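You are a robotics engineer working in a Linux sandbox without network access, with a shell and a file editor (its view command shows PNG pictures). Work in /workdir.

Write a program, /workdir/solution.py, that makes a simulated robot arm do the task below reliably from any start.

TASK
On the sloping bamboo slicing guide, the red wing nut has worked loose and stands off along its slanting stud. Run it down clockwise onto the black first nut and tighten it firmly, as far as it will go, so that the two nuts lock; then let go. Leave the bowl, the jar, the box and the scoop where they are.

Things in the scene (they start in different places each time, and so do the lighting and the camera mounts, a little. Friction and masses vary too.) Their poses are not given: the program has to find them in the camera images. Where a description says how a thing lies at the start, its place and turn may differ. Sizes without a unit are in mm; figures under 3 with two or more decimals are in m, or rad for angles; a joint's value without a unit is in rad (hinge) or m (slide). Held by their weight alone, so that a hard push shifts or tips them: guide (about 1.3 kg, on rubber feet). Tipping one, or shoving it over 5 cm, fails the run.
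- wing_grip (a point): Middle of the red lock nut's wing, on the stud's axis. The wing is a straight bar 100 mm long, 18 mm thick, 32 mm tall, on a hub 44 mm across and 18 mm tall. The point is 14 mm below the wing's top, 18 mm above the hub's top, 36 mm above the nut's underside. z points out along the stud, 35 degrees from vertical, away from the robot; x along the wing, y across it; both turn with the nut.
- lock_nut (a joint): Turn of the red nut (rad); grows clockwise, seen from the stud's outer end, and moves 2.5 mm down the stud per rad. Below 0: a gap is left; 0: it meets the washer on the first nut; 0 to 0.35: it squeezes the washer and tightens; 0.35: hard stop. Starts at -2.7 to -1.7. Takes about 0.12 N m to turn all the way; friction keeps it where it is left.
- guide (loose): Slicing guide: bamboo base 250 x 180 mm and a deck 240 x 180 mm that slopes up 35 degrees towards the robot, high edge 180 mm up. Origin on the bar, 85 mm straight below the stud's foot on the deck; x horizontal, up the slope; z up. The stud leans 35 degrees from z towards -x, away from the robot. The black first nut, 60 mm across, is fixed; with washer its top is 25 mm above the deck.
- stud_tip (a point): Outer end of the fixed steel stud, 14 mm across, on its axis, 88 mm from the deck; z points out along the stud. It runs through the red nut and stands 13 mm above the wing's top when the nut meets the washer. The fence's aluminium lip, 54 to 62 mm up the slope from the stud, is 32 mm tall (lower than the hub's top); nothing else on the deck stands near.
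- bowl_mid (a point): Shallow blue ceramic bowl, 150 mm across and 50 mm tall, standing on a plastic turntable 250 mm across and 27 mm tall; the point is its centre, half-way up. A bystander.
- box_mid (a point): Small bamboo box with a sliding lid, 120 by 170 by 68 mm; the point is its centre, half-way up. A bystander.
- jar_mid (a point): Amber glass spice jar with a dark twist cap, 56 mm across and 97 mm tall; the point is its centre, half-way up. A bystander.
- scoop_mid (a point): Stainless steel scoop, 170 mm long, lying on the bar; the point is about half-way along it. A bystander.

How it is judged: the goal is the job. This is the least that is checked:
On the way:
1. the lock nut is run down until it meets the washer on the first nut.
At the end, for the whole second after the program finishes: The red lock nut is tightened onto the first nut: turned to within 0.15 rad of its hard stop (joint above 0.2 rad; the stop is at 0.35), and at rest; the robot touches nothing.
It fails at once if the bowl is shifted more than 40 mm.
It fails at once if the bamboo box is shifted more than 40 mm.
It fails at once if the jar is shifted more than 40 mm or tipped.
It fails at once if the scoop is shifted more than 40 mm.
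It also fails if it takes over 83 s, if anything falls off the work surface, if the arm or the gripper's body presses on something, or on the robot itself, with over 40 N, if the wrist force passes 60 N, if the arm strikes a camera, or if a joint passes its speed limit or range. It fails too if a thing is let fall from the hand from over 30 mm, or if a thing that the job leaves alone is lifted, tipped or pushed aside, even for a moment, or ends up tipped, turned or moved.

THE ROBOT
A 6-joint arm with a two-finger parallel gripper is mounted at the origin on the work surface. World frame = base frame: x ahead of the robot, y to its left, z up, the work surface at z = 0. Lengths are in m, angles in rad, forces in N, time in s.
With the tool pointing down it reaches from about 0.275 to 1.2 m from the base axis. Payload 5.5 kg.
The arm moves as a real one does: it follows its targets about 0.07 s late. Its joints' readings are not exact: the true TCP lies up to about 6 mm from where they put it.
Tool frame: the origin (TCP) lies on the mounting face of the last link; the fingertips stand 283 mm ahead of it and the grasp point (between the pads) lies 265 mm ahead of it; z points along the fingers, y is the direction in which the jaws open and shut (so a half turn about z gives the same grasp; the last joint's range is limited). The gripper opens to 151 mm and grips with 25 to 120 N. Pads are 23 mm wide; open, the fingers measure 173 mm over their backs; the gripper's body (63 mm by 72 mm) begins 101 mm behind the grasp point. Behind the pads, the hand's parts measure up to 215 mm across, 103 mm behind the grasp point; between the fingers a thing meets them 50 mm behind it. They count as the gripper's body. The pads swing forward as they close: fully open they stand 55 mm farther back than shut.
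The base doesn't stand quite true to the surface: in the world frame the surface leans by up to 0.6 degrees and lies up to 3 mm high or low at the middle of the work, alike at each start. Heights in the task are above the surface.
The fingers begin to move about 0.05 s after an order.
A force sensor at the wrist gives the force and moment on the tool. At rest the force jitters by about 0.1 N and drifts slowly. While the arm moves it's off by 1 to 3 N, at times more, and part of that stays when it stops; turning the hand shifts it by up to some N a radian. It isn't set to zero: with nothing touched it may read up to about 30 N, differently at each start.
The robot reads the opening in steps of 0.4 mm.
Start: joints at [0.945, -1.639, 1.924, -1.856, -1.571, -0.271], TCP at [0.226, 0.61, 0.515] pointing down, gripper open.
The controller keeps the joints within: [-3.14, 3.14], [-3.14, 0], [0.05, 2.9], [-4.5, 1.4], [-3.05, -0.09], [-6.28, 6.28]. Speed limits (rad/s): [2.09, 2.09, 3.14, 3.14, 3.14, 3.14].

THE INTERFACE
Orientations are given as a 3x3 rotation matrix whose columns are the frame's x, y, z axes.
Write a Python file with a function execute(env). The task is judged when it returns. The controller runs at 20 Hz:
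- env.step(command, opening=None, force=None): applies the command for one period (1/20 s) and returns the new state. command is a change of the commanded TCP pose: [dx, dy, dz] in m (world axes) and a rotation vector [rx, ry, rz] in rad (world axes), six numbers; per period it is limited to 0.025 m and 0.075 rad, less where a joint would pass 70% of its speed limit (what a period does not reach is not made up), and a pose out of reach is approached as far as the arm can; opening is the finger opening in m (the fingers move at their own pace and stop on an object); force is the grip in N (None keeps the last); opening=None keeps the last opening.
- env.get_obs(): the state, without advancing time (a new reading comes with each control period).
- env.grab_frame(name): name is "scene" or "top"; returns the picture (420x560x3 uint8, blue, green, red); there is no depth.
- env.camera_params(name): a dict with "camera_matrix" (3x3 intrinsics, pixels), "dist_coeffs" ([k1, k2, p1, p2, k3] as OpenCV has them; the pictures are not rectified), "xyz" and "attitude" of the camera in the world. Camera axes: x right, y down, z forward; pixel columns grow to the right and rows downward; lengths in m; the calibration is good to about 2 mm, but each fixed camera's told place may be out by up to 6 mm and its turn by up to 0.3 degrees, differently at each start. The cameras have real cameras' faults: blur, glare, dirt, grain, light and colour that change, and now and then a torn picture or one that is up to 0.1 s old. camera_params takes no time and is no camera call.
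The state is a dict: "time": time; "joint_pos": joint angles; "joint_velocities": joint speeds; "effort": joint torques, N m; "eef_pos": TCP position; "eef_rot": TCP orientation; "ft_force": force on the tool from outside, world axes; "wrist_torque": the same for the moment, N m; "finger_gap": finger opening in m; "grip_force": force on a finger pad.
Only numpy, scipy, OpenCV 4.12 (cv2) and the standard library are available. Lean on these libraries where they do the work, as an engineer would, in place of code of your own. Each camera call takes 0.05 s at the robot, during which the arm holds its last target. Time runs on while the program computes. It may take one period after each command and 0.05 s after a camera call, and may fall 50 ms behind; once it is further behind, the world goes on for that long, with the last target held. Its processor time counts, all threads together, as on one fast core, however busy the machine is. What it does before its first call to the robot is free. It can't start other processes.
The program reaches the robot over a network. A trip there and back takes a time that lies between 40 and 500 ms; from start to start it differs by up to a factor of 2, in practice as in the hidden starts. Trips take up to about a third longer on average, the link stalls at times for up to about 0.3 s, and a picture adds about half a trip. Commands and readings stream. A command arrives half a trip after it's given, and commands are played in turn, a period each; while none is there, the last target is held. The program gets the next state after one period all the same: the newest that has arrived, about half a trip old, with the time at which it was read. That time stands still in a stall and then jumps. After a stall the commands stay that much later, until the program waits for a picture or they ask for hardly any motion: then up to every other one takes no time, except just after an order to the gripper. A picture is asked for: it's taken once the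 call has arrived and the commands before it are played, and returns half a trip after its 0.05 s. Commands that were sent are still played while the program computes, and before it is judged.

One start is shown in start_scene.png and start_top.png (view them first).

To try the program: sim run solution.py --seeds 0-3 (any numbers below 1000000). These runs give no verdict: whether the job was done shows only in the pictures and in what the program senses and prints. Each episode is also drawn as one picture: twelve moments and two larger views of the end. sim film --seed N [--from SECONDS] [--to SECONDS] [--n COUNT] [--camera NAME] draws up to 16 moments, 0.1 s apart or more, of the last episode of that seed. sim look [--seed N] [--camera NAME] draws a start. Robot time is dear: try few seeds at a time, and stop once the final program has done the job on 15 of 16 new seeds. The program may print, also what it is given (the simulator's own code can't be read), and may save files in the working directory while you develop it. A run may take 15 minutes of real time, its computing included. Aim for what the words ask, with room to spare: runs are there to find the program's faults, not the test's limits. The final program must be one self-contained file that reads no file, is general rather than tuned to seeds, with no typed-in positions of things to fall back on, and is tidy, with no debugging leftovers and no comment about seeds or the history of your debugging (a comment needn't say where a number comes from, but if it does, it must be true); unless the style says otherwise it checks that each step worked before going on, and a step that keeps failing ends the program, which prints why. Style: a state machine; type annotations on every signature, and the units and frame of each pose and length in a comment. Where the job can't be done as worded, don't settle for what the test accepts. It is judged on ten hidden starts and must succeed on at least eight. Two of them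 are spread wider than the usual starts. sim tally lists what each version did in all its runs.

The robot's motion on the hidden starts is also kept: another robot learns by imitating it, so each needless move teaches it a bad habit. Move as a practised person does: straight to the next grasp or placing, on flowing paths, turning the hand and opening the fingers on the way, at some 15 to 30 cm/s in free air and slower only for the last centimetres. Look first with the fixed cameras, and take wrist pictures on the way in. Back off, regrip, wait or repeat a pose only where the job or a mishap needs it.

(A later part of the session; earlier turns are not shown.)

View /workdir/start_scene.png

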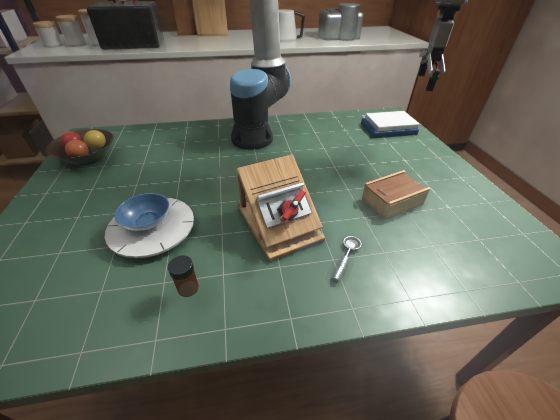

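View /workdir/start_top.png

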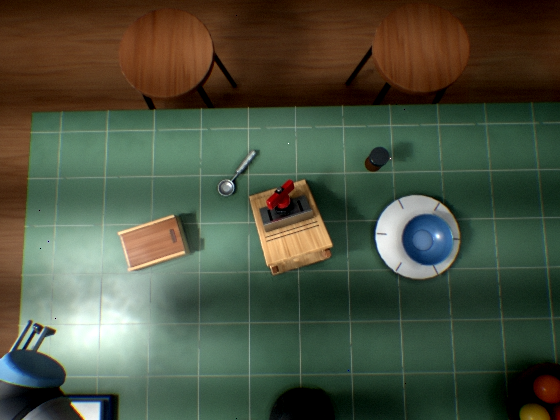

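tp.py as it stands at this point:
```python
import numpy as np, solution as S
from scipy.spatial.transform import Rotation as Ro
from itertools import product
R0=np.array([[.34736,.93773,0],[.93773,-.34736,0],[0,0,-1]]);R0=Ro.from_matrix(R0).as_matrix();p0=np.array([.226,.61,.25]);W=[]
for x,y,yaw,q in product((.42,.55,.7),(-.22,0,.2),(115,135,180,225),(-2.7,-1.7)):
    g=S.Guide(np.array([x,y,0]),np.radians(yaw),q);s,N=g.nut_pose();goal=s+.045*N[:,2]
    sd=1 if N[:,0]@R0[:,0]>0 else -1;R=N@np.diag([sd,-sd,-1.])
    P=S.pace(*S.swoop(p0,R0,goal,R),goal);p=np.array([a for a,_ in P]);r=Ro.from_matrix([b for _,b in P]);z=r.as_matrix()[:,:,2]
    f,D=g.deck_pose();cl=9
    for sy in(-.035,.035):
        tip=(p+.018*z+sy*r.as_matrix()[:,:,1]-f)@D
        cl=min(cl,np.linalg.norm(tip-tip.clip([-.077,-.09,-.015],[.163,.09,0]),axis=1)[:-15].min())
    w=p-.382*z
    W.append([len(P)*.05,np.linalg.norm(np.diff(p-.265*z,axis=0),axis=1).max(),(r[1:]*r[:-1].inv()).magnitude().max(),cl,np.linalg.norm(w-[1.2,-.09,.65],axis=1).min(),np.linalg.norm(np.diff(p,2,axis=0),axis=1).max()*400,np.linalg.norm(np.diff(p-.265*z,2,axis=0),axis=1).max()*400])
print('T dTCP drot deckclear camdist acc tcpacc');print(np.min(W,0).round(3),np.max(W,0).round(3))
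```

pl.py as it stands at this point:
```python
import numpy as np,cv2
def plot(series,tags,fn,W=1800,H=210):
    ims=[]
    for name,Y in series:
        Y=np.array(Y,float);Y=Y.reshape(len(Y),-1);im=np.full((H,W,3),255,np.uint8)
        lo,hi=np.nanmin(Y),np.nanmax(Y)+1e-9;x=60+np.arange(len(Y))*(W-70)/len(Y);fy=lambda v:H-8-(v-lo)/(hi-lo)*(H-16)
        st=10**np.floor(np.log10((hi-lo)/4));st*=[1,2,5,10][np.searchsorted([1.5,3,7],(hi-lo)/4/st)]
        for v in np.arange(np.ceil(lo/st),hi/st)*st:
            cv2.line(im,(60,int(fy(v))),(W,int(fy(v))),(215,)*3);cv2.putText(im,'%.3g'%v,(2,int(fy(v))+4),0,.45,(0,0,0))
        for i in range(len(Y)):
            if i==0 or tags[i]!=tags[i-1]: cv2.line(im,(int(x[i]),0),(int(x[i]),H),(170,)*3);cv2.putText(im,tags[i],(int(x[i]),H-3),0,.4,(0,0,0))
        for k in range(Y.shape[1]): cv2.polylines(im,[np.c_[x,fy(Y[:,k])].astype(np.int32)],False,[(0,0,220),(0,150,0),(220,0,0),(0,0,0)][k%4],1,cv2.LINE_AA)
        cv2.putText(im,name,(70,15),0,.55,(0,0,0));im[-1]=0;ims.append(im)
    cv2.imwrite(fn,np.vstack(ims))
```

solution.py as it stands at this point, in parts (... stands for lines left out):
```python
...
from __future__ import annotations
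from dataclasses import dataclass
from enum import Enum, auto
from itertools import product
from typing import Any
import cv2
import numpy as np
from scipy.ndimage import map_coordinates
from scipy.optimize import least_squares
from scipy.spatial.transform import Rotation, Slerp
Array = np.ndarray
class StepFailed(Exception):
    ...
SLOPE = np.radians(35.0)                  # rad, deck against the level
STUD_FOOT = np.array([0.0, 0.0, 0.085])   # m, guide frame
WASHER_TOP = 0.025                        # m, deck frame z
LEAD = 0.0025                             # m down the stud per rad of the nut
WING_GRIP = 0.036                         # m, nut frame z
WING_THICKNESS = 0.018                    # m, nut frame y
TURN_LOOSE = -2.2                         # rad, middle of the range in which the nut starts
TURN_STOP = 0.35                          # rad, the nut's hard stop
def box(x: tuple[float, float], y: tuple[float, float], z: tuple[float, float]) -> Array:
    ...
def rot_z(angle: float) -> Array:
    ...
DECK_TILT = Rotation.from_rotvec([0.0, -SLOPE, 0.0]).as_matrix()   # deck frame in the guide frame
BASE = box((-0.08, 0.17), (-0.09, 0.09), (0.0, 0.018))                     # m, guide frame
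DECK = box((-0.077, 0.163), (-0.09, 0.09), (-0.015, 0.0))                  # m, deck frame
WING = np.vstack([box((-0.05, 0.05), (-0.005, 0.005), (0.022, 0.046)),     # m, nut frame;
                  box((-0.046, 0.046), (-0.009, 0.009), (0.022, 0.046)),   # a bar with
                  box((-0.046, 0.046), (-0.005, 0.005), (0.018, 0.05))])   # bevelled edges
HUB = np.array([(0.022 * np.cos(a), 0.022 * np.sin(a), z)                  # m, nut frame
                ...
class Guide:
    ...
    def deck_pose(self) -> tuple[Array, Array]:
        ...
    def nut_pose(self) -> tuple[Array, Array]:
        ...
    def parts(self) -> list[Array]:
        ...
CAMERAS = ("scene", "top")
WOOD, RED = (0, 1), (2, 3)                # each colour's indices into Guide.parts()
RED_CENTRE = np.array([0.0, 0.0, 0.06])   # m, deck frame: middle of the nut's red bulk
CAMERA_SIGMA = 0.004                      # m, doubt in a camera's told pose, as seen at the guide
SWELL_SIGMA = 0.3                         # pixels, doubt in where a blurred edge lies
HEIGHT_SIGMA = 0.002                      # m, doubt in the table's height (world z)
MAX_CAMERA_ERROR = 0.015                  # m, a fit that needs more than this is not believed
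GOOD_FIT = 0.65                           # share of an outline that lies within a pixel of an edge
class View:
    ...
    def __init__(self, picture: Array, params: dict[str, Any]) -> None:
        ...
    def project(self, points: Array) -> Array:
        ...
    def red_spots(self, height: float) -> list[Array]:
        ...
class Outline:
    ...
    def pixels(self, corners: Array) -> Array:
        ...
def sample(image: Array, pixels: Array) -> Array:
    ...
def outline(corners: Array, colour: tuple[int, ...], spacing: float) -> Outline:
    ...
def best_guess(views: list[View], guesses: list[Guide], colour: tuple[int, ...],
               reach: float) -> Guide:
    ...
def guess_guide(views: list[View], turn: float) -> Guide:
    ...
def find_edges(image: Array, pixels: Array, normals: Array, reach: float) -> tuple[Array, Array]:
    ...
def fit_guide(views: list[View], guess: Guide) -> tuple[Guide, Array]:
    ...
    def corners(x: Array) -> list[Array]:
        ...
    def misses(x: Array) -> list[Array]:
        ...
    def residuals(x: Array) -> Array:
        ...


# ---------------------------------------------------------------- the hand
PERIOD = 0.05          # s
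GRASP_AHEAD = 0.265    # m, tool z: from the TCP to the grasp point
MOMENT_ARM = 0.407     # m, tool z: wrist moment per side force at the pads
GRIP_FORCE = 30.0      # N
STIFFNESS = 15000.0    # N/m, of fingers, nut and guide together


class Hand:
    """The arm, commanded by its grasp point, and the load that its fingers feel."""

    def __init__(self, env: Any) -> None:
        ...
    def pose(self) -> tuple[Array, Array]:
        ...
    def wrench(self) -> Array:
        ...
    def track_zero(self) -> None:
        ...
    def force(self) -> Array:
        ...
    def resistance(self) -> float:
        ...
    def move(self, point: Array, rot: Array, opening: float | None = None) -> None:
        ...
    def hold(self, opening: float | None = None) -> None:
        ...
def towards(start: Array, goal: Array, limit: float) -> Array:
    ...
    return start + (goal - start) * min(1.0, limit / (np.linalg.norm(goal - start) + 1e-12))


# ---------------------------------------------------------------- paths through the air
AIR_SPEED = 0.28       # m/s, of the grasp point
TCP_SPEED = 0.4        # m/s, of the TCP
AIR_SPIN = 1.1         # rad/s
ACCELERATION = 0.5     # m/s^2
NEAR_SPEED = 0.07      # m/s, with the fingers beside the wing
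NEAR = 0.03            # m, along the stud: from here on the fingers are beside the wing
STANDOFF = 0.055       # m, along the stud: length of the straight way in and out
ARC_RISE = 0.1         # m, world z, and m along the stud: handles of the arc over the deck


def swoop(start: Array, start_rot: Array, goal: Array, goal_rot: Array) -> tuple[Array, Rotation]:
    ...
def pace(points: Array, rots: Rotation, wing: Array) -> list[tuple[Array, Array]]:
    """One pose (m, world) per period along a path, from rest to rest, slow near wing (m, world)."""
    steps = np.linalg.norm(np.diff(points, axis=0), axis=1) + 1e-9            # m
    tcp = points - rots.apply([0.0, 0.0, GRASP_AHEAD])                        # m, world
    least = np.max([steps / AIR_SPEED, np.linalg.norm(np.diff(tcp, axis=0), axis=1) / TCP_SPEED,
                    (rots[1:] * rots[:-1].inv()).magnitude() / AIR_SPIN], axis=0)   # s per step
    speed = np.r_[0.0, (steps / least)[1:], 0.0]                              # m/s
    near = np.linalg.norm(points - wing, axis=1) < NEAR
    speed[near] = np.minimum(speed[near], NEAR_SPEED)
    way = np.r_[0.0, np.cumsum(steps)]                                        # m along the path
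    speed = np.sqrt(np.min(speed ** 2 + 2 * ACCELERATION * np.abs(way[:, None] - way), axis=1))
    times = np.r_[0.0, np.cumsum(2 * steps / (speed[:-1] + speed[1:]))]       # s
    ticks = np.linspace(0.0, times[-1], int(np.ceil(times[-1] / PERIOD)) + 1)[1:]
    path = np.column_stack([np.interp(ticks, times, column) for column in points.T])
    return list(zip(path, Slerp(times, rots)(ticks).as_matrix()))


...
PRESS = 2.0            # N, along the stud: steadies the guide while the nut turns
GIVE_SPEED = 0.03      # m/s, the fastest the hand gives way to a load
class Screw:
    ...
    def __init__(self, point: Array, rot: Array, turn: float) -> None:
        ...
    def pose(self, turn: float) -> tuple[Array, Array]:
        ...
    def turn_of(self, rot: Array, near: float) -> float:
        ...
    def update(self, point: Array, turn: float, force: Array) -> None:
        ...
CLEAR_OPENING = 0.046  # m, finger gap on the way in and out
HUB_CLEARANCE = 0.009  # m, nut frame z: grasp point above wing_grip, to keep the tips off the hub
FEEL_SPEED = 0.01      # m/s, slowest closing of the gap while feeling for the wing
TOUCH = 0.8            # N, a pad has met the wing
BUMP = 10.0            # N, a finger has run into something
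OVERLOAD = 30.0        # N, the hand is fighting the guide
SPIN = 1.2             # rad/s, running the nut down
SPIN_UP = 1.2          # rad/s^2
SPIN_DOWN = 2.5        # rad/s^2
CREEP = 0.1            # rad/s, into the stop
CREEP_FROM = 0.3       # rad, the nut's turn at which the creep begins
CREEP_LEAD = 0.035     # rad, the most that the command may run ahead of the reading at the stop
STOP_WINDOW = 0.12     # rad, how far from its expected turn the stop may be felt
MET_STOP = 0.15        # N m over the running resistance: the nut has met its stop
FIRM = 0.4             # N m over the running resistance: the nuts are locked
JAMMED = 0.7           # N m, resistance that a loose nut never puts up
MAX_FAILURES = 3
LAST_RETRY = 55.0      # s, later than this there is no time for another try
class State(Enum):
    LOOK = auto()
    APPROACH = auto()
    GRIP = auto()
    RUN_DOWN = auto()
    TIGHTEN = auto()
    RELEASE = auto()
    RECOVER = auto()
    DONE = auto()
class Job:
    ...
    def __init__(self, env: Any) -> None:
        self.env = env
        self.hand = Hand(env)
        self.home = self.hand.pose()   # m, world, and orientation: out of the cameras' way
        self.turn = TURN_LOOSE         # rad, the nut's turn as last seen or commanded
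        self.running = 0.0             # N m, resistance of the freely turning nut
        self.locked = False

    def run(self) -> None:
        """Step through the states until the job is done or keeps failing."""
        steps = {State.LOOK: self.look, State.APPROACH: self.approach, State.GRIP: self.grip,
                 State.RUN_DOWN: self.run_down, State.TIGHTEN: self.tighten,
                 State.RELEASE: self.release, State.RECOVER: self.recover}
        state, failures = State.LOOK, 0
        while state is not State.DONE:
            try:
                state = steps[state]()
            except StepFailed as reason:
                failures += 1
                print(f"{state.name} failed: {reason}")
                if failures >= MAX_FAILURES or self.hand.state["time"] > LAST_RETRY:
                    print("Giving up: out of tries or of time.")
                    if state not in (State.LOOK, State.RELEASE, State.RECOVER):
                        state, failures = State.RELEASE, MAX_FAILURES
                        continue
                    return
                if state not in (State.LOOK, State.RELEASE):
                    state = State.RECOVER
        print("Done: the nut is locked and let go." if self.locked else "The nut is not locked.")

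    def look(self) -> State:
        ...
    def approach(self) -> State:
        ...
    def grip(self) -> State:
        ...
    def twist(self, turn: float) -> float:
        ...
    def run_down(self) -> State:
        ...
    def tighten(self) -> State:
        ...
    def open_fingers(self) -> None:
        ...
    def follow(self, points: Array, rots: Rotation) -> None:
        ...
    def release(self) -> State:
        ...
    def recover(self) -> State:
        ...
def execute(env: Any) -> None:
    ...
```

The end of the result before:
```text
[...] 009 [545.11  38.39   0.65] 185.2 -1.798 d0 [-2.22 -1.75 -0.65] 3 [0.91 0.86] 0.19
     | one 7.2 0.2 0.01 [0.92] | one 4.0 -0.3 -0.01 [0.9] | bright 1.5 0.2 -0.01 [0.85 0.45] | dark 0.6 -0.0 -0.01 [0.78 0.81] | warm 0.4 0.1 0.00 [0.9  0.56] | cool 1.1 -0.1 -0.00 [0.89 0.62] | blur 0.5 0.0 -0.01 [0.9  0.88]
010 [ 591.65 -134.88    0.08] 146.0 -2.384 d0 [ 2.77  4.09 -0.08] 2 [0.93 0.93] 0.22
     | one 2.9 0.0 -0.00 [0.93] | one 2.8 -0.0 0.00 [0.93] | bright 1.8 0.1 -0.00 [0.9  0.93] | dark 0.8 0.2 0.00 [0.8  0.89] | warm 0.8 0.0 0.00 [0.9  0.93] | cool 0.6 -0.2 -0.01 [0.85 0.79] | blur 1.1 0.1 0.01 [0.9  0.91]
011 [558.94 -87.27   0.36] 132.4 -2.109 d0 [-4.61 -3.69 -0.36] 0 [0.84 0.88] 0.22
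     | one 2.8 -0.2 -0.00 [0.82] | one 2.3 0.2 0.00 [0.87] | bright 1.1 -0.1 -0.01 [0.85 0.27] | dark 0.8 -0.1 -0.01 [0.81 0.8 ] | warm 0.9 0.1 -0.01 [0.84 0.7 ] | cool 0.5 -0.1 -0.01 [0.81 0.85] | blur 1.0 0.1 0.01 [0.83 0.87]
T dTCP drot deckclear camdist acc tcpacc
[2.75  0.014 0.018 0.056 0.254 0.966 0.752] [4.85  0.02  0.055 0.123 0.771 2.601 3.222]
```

```bash
cd /workdir; python3 - <<'E'
s=open('solution.py').read()
s=s.replace("""    near = np.linalg.norm(points - wing, axis=1) < NEAR
""","""    heading = np.diff(points, axis=0) / steps[:, None]
    bend = np.linalg.norm(np.diff(heading, axis=0), axis=1) / steps[1:] + 1e-9   # 1/m
    speed[1:-1] = np.minimum(speed[1:-1], np.sqrt(CORNERING / bend))
    near = np.linalg.norm(points - wing, axis=1) < NEAR
""")
s=s.replace("ACCELERATION = 0.5     # m/s^2\n","ACCELERATION = 0.5     # m/s^2, along the path\nCORNERING = 1.0        # m/s^2, across it\n")
a=s.index("        state, failures = State.LOOK, 0");b=s.index("    def look(")
s=s[:a]+'''        state = State.LOOK
        while state is not State.DONE:
            try:
                state = steps[state]()
            except StepFailed as reason:
                print(f"{state.name} failed: {reason}.")
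                state = self.after_failure(state)
        print("The nut is locked." if self.locked else "The nut is not locked.")

    def after_failure(self, state: State) -> State:
        """The state that follows a failed one: another try, or letting go and giving up."""
        self.failures += 1
        at_wing = state not in (State.LOOK, State.RELEASE, State.RECOVER)
        if self.failures < MAX_FAILURES and self.hand.state["time"] < LAST_RETRY:
            return State.RECOVER if at_wing else state
        print("Giving up: no tries or no time left.")
        return State.RELEASE if at_wing else State.DONE

'''+s[b:]
s=s.replace("        self.locked = False\n","        self.locked = False\n        self.failures = 0\n")
open('solution.py','w').write(s)
E
python3 tp.py
cat > dev_tail.py <<'E'

import pickle,os
class Proxy:
    def __init__(s,env): s.env=env;s.L=[];s.job=None;s.img={'scene':[],'top':[]}
    def __getattr__(s,k): return getattr(s.env,k)
    def grab_frame(s,n):
        im=s.env.grab_frame(n);s.img[n].append(im);return im
    def step(s,c,op=None,f=None):
        import sys
        fr=sys._getframe();tag='?'
        while fr:
            if fr.f_code.co_name in('approach','grip','run_down','tighten','release','recover'): tag=fr.f_code.co_name
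            fr=fr.f_back
        j=s.job;h=j.hand
        s.L.append(dict(h.state,tag=tag,F=h.force(),res=h.resistance(),p=h.point,R=h.rot,turn=j.turn,op=op,x=j.screw.x if hasattr(j,'screw') else np.zeros(5)))
        return s.env.step(c,op,f)
def execute(env):
    P=Proxy(env);j=P.job=Job(P);sabotage(j);j.run();t=j.hand.state['time'];g0=j.guide;L=list(P.L)
    j.recover();j.turn=.35;j.look();g=j.guide
    print('T %.1f  guide shift mm %s yaw %.2f deg final turn %.3f'%(t,((g.origin-g0.origin)*1e3).round(1),np.degrees(g.yaw-g0.yaw),g.turn))
    k=len([f for f in os.listdir('data') if f[0]=='r'])
    pickle.dump(dict(L=L,g=g0.__dict__,img=P.img,cam={n:env.camera_params(n) for n in P.img}),open('data/r%03d.pkl'%k,'wb'))
def sabotage(j): pass
E
cat solution.py dev_tail.py > dev.py; sim run dev.py --seeds 0,8,11
cat > pr.py <<'E'
import pickle,numpy as np,sys
from pl import plot
L=[];off=[]
for k in sys.argv[1:]:
    d=pickle.load(open('data/r%03d.pkl'%int(k),'rb'));l=d['L'];i=[x['tag'] for x in l].index('grip')
    R0=l[i]['R'];p0=l[i]['p']
    for x in l: x['Fl']=x['F']@R0;x['dp']=((x['p']-p0)@R0*1e3).clip(-12,12);x['e']=x['x'][3:]*1e3
    for n,x in enumerate(l): x['lag']=x['time']-n*.05-l[1]['time']
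    L+=l[i-25:]
a=lambda k:np.array([l[k] for l in L])
plot([('F (grip frame)',a('Fl')),('res',a('res')),('dp',a('dp')),('e',a('e')),('gap,grip',np.c_[a('finger_gap').clip(0,.06)*1e3,a('grip_force')]),('turn',a('turn')),('lag',a('lag'))],list(a('tag')),'/tmp/p.png')
E
python3 pr.py 0 1 2
```

View /tmp/p.png

```text
T dTCP drot deckclear camdist acc tcpacc
[2.75  0.014 0.017 0.056 0.253 0.966 0.752] [4.95  0.02  0.055 0.123 0.771 1.083 1.454]
seed 0: ran (18.5 s, 0.45 s of it while the program computed)
  peaks (forces smoothed over 0.04 s; joint_speed as a share of its limit): {'wrist_N': 5.7, 'joint_speed': 0.38}
  printed:
    Guide at [ 0.5   -0.119] m, yaw 2.79 rad, nut at -2.32 rad; outline fit [0.86 0.92].
    Stop felt at 0.37 rad, with 0.41 N m over the running moment.
    The nut is locked.
    Guide at [ 0.498 -0.119] m, yaw 2.79 rad, nut at 0.35 rad; outline fit [0.88 0.88].
    T 12.0  guide shift mm [-1.5  0.2 -0.2] yaw 0.04 deg final turn 0.346
seed 8: ran (18.57 s, 0.41 s of it while the program computed)
  peaks (forces smoothed over 0.04 s; joint_speed as a share of its limit): {'wrist_N': 13.58, 'joint_speed': 0.38}
  printed:
    Guide at [0.49  0.086] m, yaw 3.18 rad, nut at -2.50 rad; outline fit [0.89 0.94].
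    Stop felt at 0.40 rad, with 0.59 N m over the running moment.
    The nut is locked.
    Guide at [0.49  0.086] m, yaw 3.18 rad, nut at 0.36 rad; outline fit [0.9  0.85].
    T 12.6  guide shift mm [-0.  -0.5  0. ] yaw -0.11 deg final turn 0.360
seed 11: ran (19.54 s, 0.42 s of it while the program computed)
  peaks (forces smoothed over 0.04 s; joint_speed as a share of its limit): {'wrist_N': 9.83, 'joint_speed': 0.38}
  printed:
    Guide at [ 0.559 -0.087] m, yaw 2.31 rad, nut at -2.11 rad; outline fit [0.84 0.88].
    Stop felt at 0.38 rad, with 0.49 N m over the running moment.
    The nut is locked.
    Guide at [ 0.559 -0.087] m, yaw 2.31 rad, nut at 0.36 rad; outline fit [0.91 0.91].
    T 12.5  guide shift mm [0.1 0.1 0.2] yaw -0.17 deg final turn 0.364
seed 0 drawn, picture: /workdir/pics/film_16_0.png
seed 8 drawn, picture: /workdir/pics/film_16_8.png
seed 11 drawn, picture: /workdir/pics/film_16_11.png
3 run
Traceback (most recent call last):
  File "/workdir/pr.py", line 5, in <module>
    d=pickle.load(open('data/r%03d.pkl'%int(k),'rb'));l=d['L'];i=[x['tag'] for x in l].index('grip')
                  ~~~~^^^^^^^^^^^^^^^^^^^^^^^^^^^^^^
FileNotFoundError: [Errno 2] No such file or directory: 'data/r002.pkl'
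```

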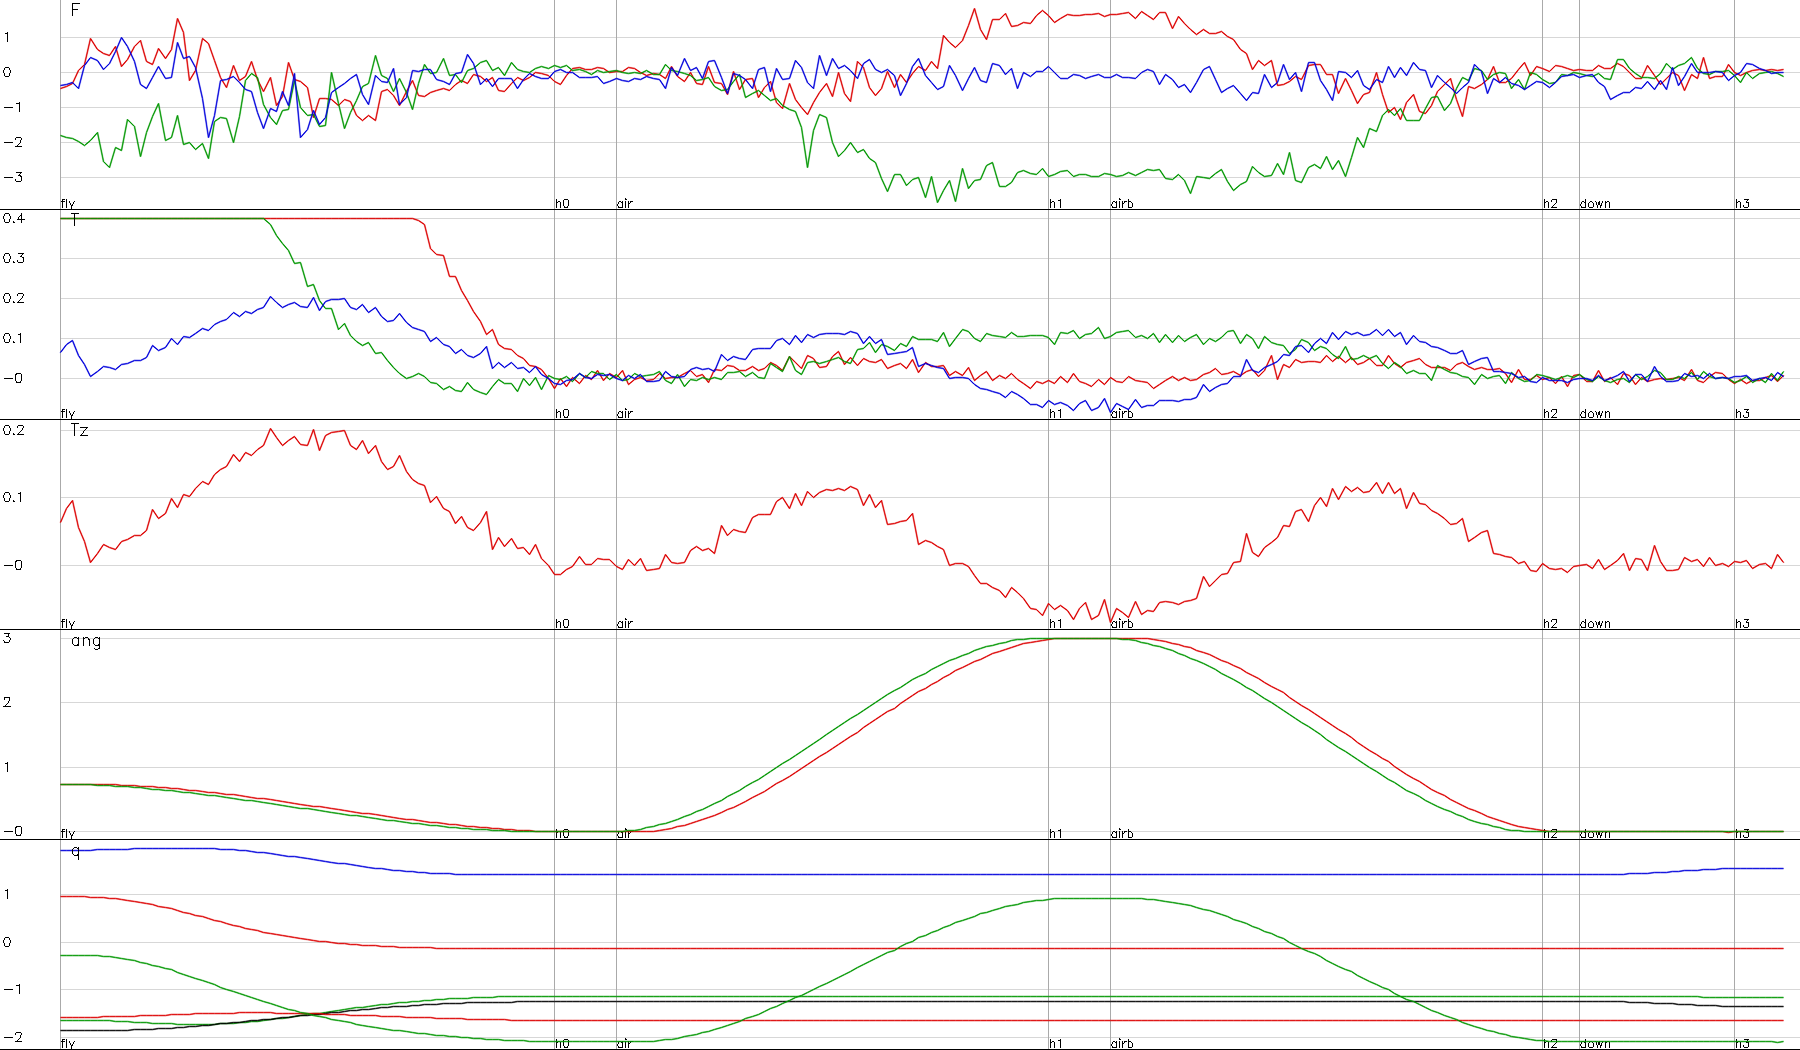

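```bash
cd /workdir; ls data; sed -i "s|k=len(\[f for.*|k=int(abs(g0.origin[0])*1e6)%1000;print('log',k)|" dev_tail.py; python3 pr.py $(ls data | grep '^r' | tr -dc '0-9\n')
```

View /tmp/p.png

```text
e0.pkl
g000.pkl
g001.pkl
g002.pkl
g003.pkl
g004.pkl
g005.pkl
g006.pkl
g007.pkl
g008.pkl
g009.pkl
g010.pkl
g011.pkl
r000.pkl
r001.pkl
```

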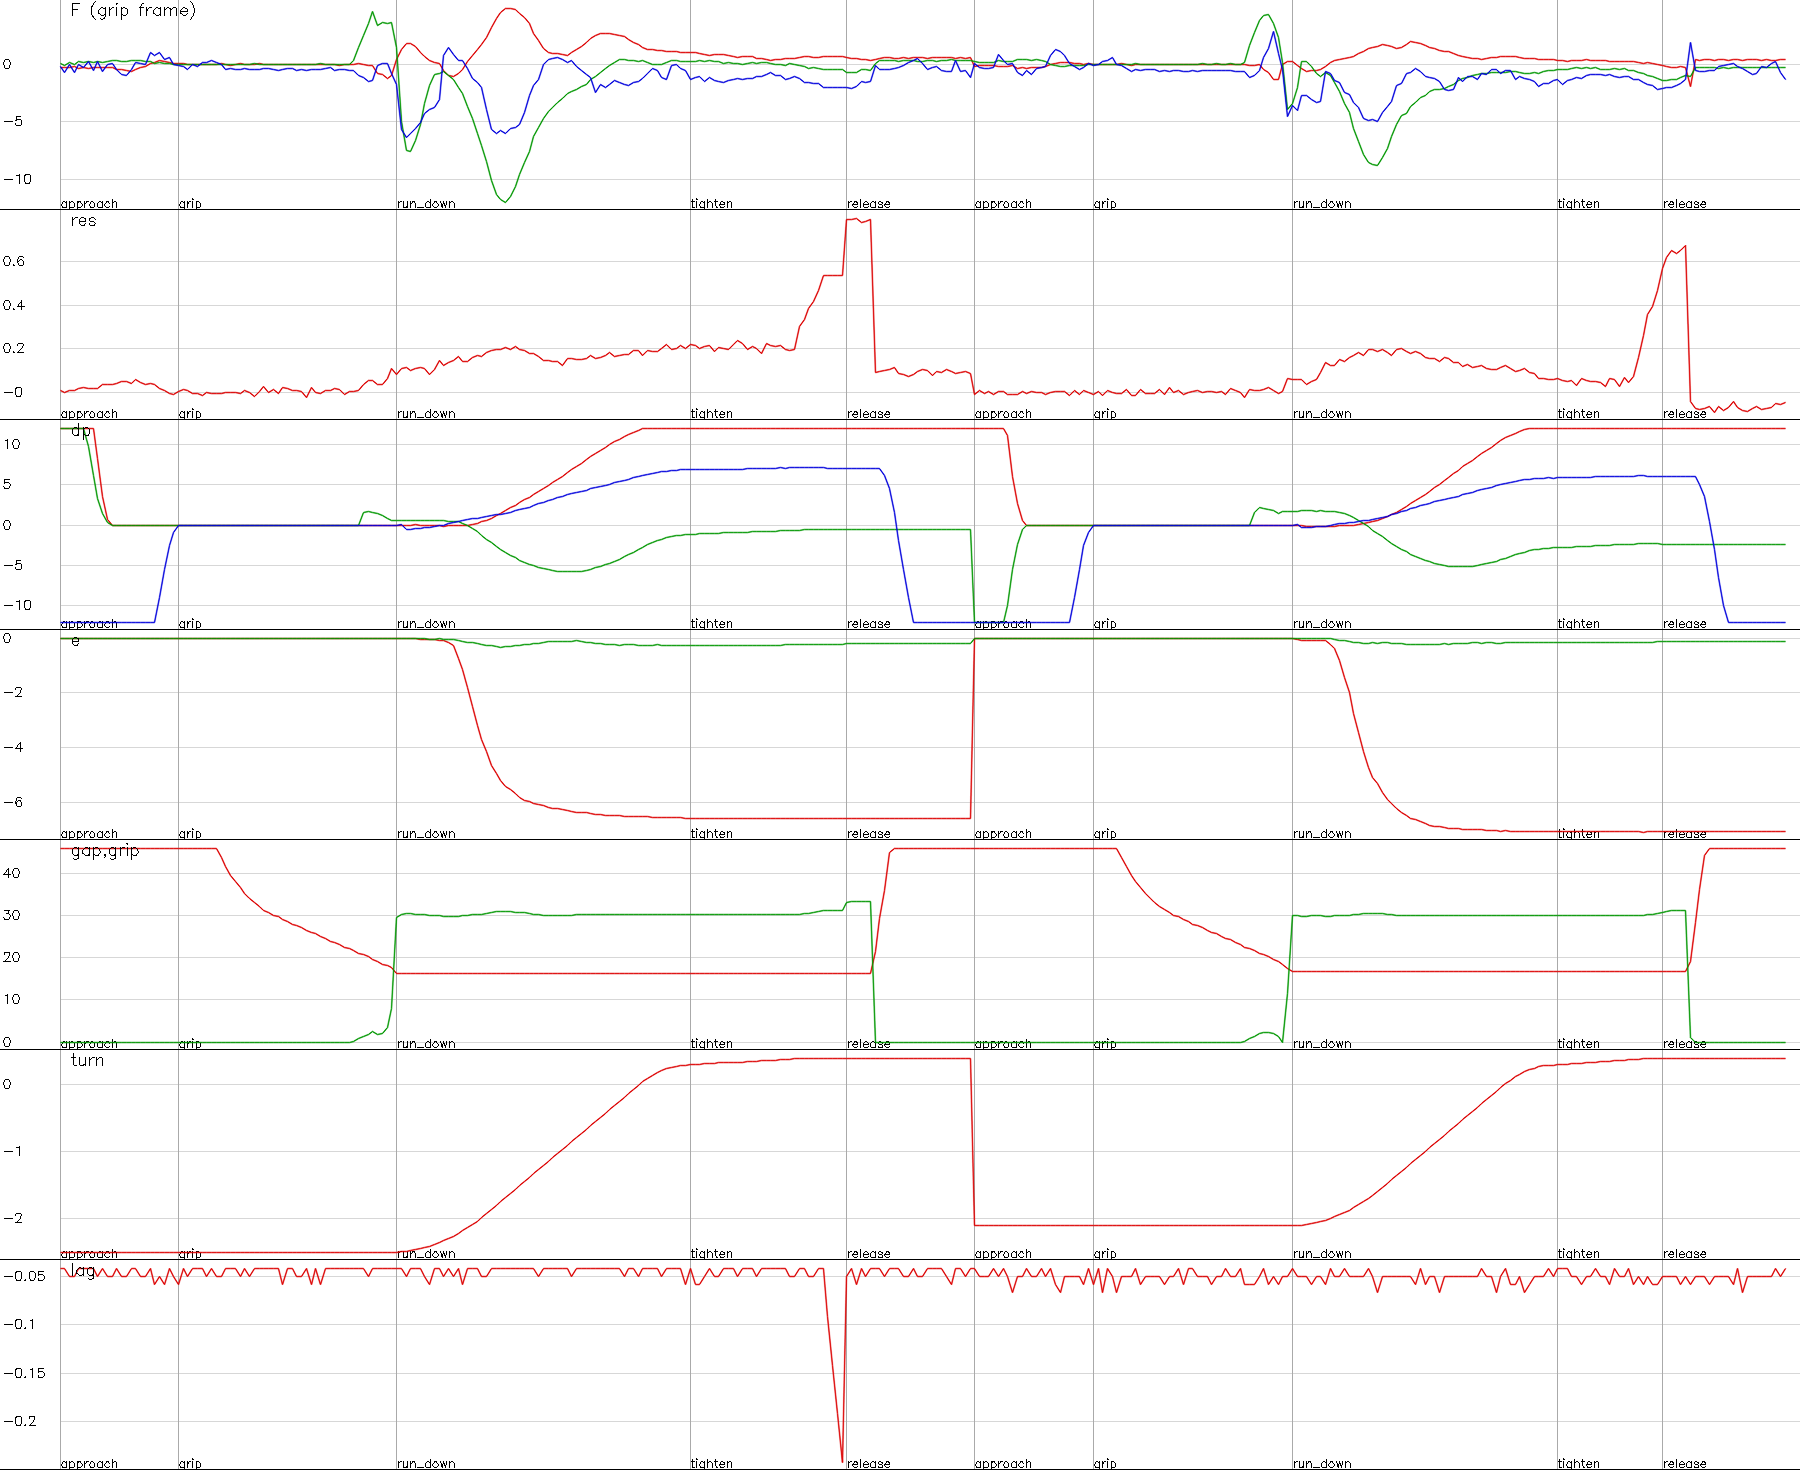

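```bash
cd /workdir; sed -i 's/^STIFFNESS = 15000.0 /STIFFNESS = 11000.0 /; s/^SPIN_UP = 1.2 /SPIN_UP = 0.9 /' solution.py
python3 - <<'E'
s=open('dev_tail.py').read()
s=s.replace("    j.recover();","    seat,N=g0.nut_pose();err=j.screw.x[:3]-(seat+.045*N[:,2]);print('axis err world',(err*1e3).round(1),'deck',(err@g0.deck_pose()[1]*1e3).round(1),'nut',(err@N*1e3).round(1))\n    j.recover();")
open('dev_tail.py','w').write(s)
E
cat solution.py dev_tail.py > dev.py; sim run dev.py --seeds 8,20-24 | tee /tmp/o.txt | grep -v drawn;  python3 pr.py $(grep -oP 'log \K\d+' /tmp/o.txt)
```

View /tmp/p.png

```text
seed 8: ran (18.57 s, 0.41 s of it while the program computed)
  peaks (forces smoothed over 0.04 s; joint_speed as a share of its limit): {'wrist_N': 12.53, 'joint_speed': 0.38}
  printed:
    Guide at [0.49  0.086] m, yaw 3.18 rad, nut at -2.50 rad; outline fit [0.89 0.94].
    Stop felt at 0.39 rad, with 0.43 N m over the running moment.
    The nut is locked.
    axis err world [-4.   4.2  2.9] deck [ 4.8 -4.4  0.2] nut [-6.4  0.7  0.2]
    Guide at [0.49  0.086] m, yaw 3.18 rad, nut at 0.36 rad; outline fit [0.9  0.84].
    T 12.6  guide shift mm [-0.  -0.5  0. ] yaw -0.10 deg final turn 0.361
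    log 980
seed 20: ran (17.83 s, 0.41 s of it while the program computed)
  peaks (forces smoothed over 0.04 s; joint_speed as a share of its limit): {'wrist_N': 9.68, 'joint_speed': 0.38}
  printed:
    Guide at [0.52 0.05] m, yaw 3.42 rad, nut at -2.08 rad; outline fit [0.88 0.92].
    Stop felt at 0.38 rad, with 0.43 N m over the running moment.
    The nut is locked.
    axis err world [-2.5  6.2  0.7] deck [ 1.  -6.7  0.2] nut [-6.3  2.5  0.2]
    Guide at [0.519 0.049] m, yaw 3.42 rad, nut at 0.36 rad; outline fit [0.76 0.84].
    T 11.9  guide shift mm [-1.3 -0.7 -0.2] yaw -0.13 deg final turn 0.360
    log 980
seed 21: ran (17.49 s, 0.42 s of it while the program computed)
  peaks (forces smoothed over 0.04 s; joint_speed as a share of its limit): {'wrist_N': 7.36, 'joint_speed': 0.38}
  printed:
    Guide at [0.463 0.084] m, yaw 2.77 rad, nut at -2.23 rad; outline fit [0.76 0.92].
    Stop felt at 0.37 rad, with 0.44 N m over the running moment.
    The nut is locked.
    axis err world [-0.5 -0.3  0.8] deck [0.7 0.4 0.5] nut [-0.1 -0.9  0.5]
    Guide at [0.463 0.084] m, yaw 2.77 rad, nut at 0.34 rad; outline fit [0.78 0.86].
    T 11.6  guide shift mm [ 0.  -0.2  0.2] yaw -0.09 deg final turn 0.344
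    log 675
seed 22: ran (18.21 s, 0.36 s of it while the program computed)
  peaks (forces smoothed over 0.04 s; joint_speed as a share of its limit): {'wrist_N': 8.12, 'joint_speed': 0.38}
  printed:
    Guide at [ 0.514 -0.02 ] m, yaw 3.22 rad, nut at -2.29 rad; outline fit [0.92 0.93].
    Stop felt at 0.38 rad, with 0.40 N m over the running moment.
    The nut is locked.
    axis err world [ 0.9  3.  -0.3] deck [-1.1 -2.9  0.4] nut [-1.4  2.7  0.4]
    Guide at [ 0.513 -0.021] m, yaw 3.22 rad, nut at 0.35 rad; outline fit [0.91 0.88].
    T 12.2  guide shift mm [-0.6 -0.7  0.2] yaw -0.09 deg final turn 0.354
    log 641
seed 23: ran (20.16 s, 0.94 s of it while the program computed)
  peaks (forces smoothed over 0.04 s; joint_speed as a share of its limit): {'wrist_N': 5.1, 'joint_speed': 0.4}
  printed:
    Guide at [0.595 0.125] m, yaw 3.36 rad, nut at -2.68 rad; outline fit [0.68 0.96].
    Stop felt at 0.39 rad, with 0.41 N m over the running moment.
    The nut is locked.
    axis err world [-2.5  5.   1.2] deck [ 1.8 -5.4  0.2] nut [-4.   4.1  0.2]
    Guide at [0.596 0.122] m, yaw 3.36 rad, nut at 0.34 rad; outline fit [0.86].
    T 12.3  guide shift mm [ 1.  -2.9 -0.1] yaw -0.21 deg final turn 0.343
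    log 888
seed 24: ran (18.06 s, 0.39 s of it while the program computed)
  peaks (forces smoothed over 0.04 s; joint_speed as a share of its limit): {'wrist_N': 5.91, 'joint_speed': 0.38}
  printed:
    Guide at [ 0.517 -0.045] m, yaw 3.36 rad, nut at -1.99 rad; outline fit [0.86 0.87].
    Stop felt at 0.38 rad, with 0.46 N m over the running moment.
    The nut is locked.
    axis err world [ 1.4 -0.6 -0.4] deck [-1.3  0.9  0.4] nut [1.3 0.8 0.4]
    Guide at [ 0.517 -0.045] m, yaw 3.36 rad, nut at 0.36 rad; outline fit [0.9  0.85].
    T 11.8  guide shift mm [0.4 0.3 0.1] yaw 0.12 deg final turn 0.362
    log 934
6 run
```

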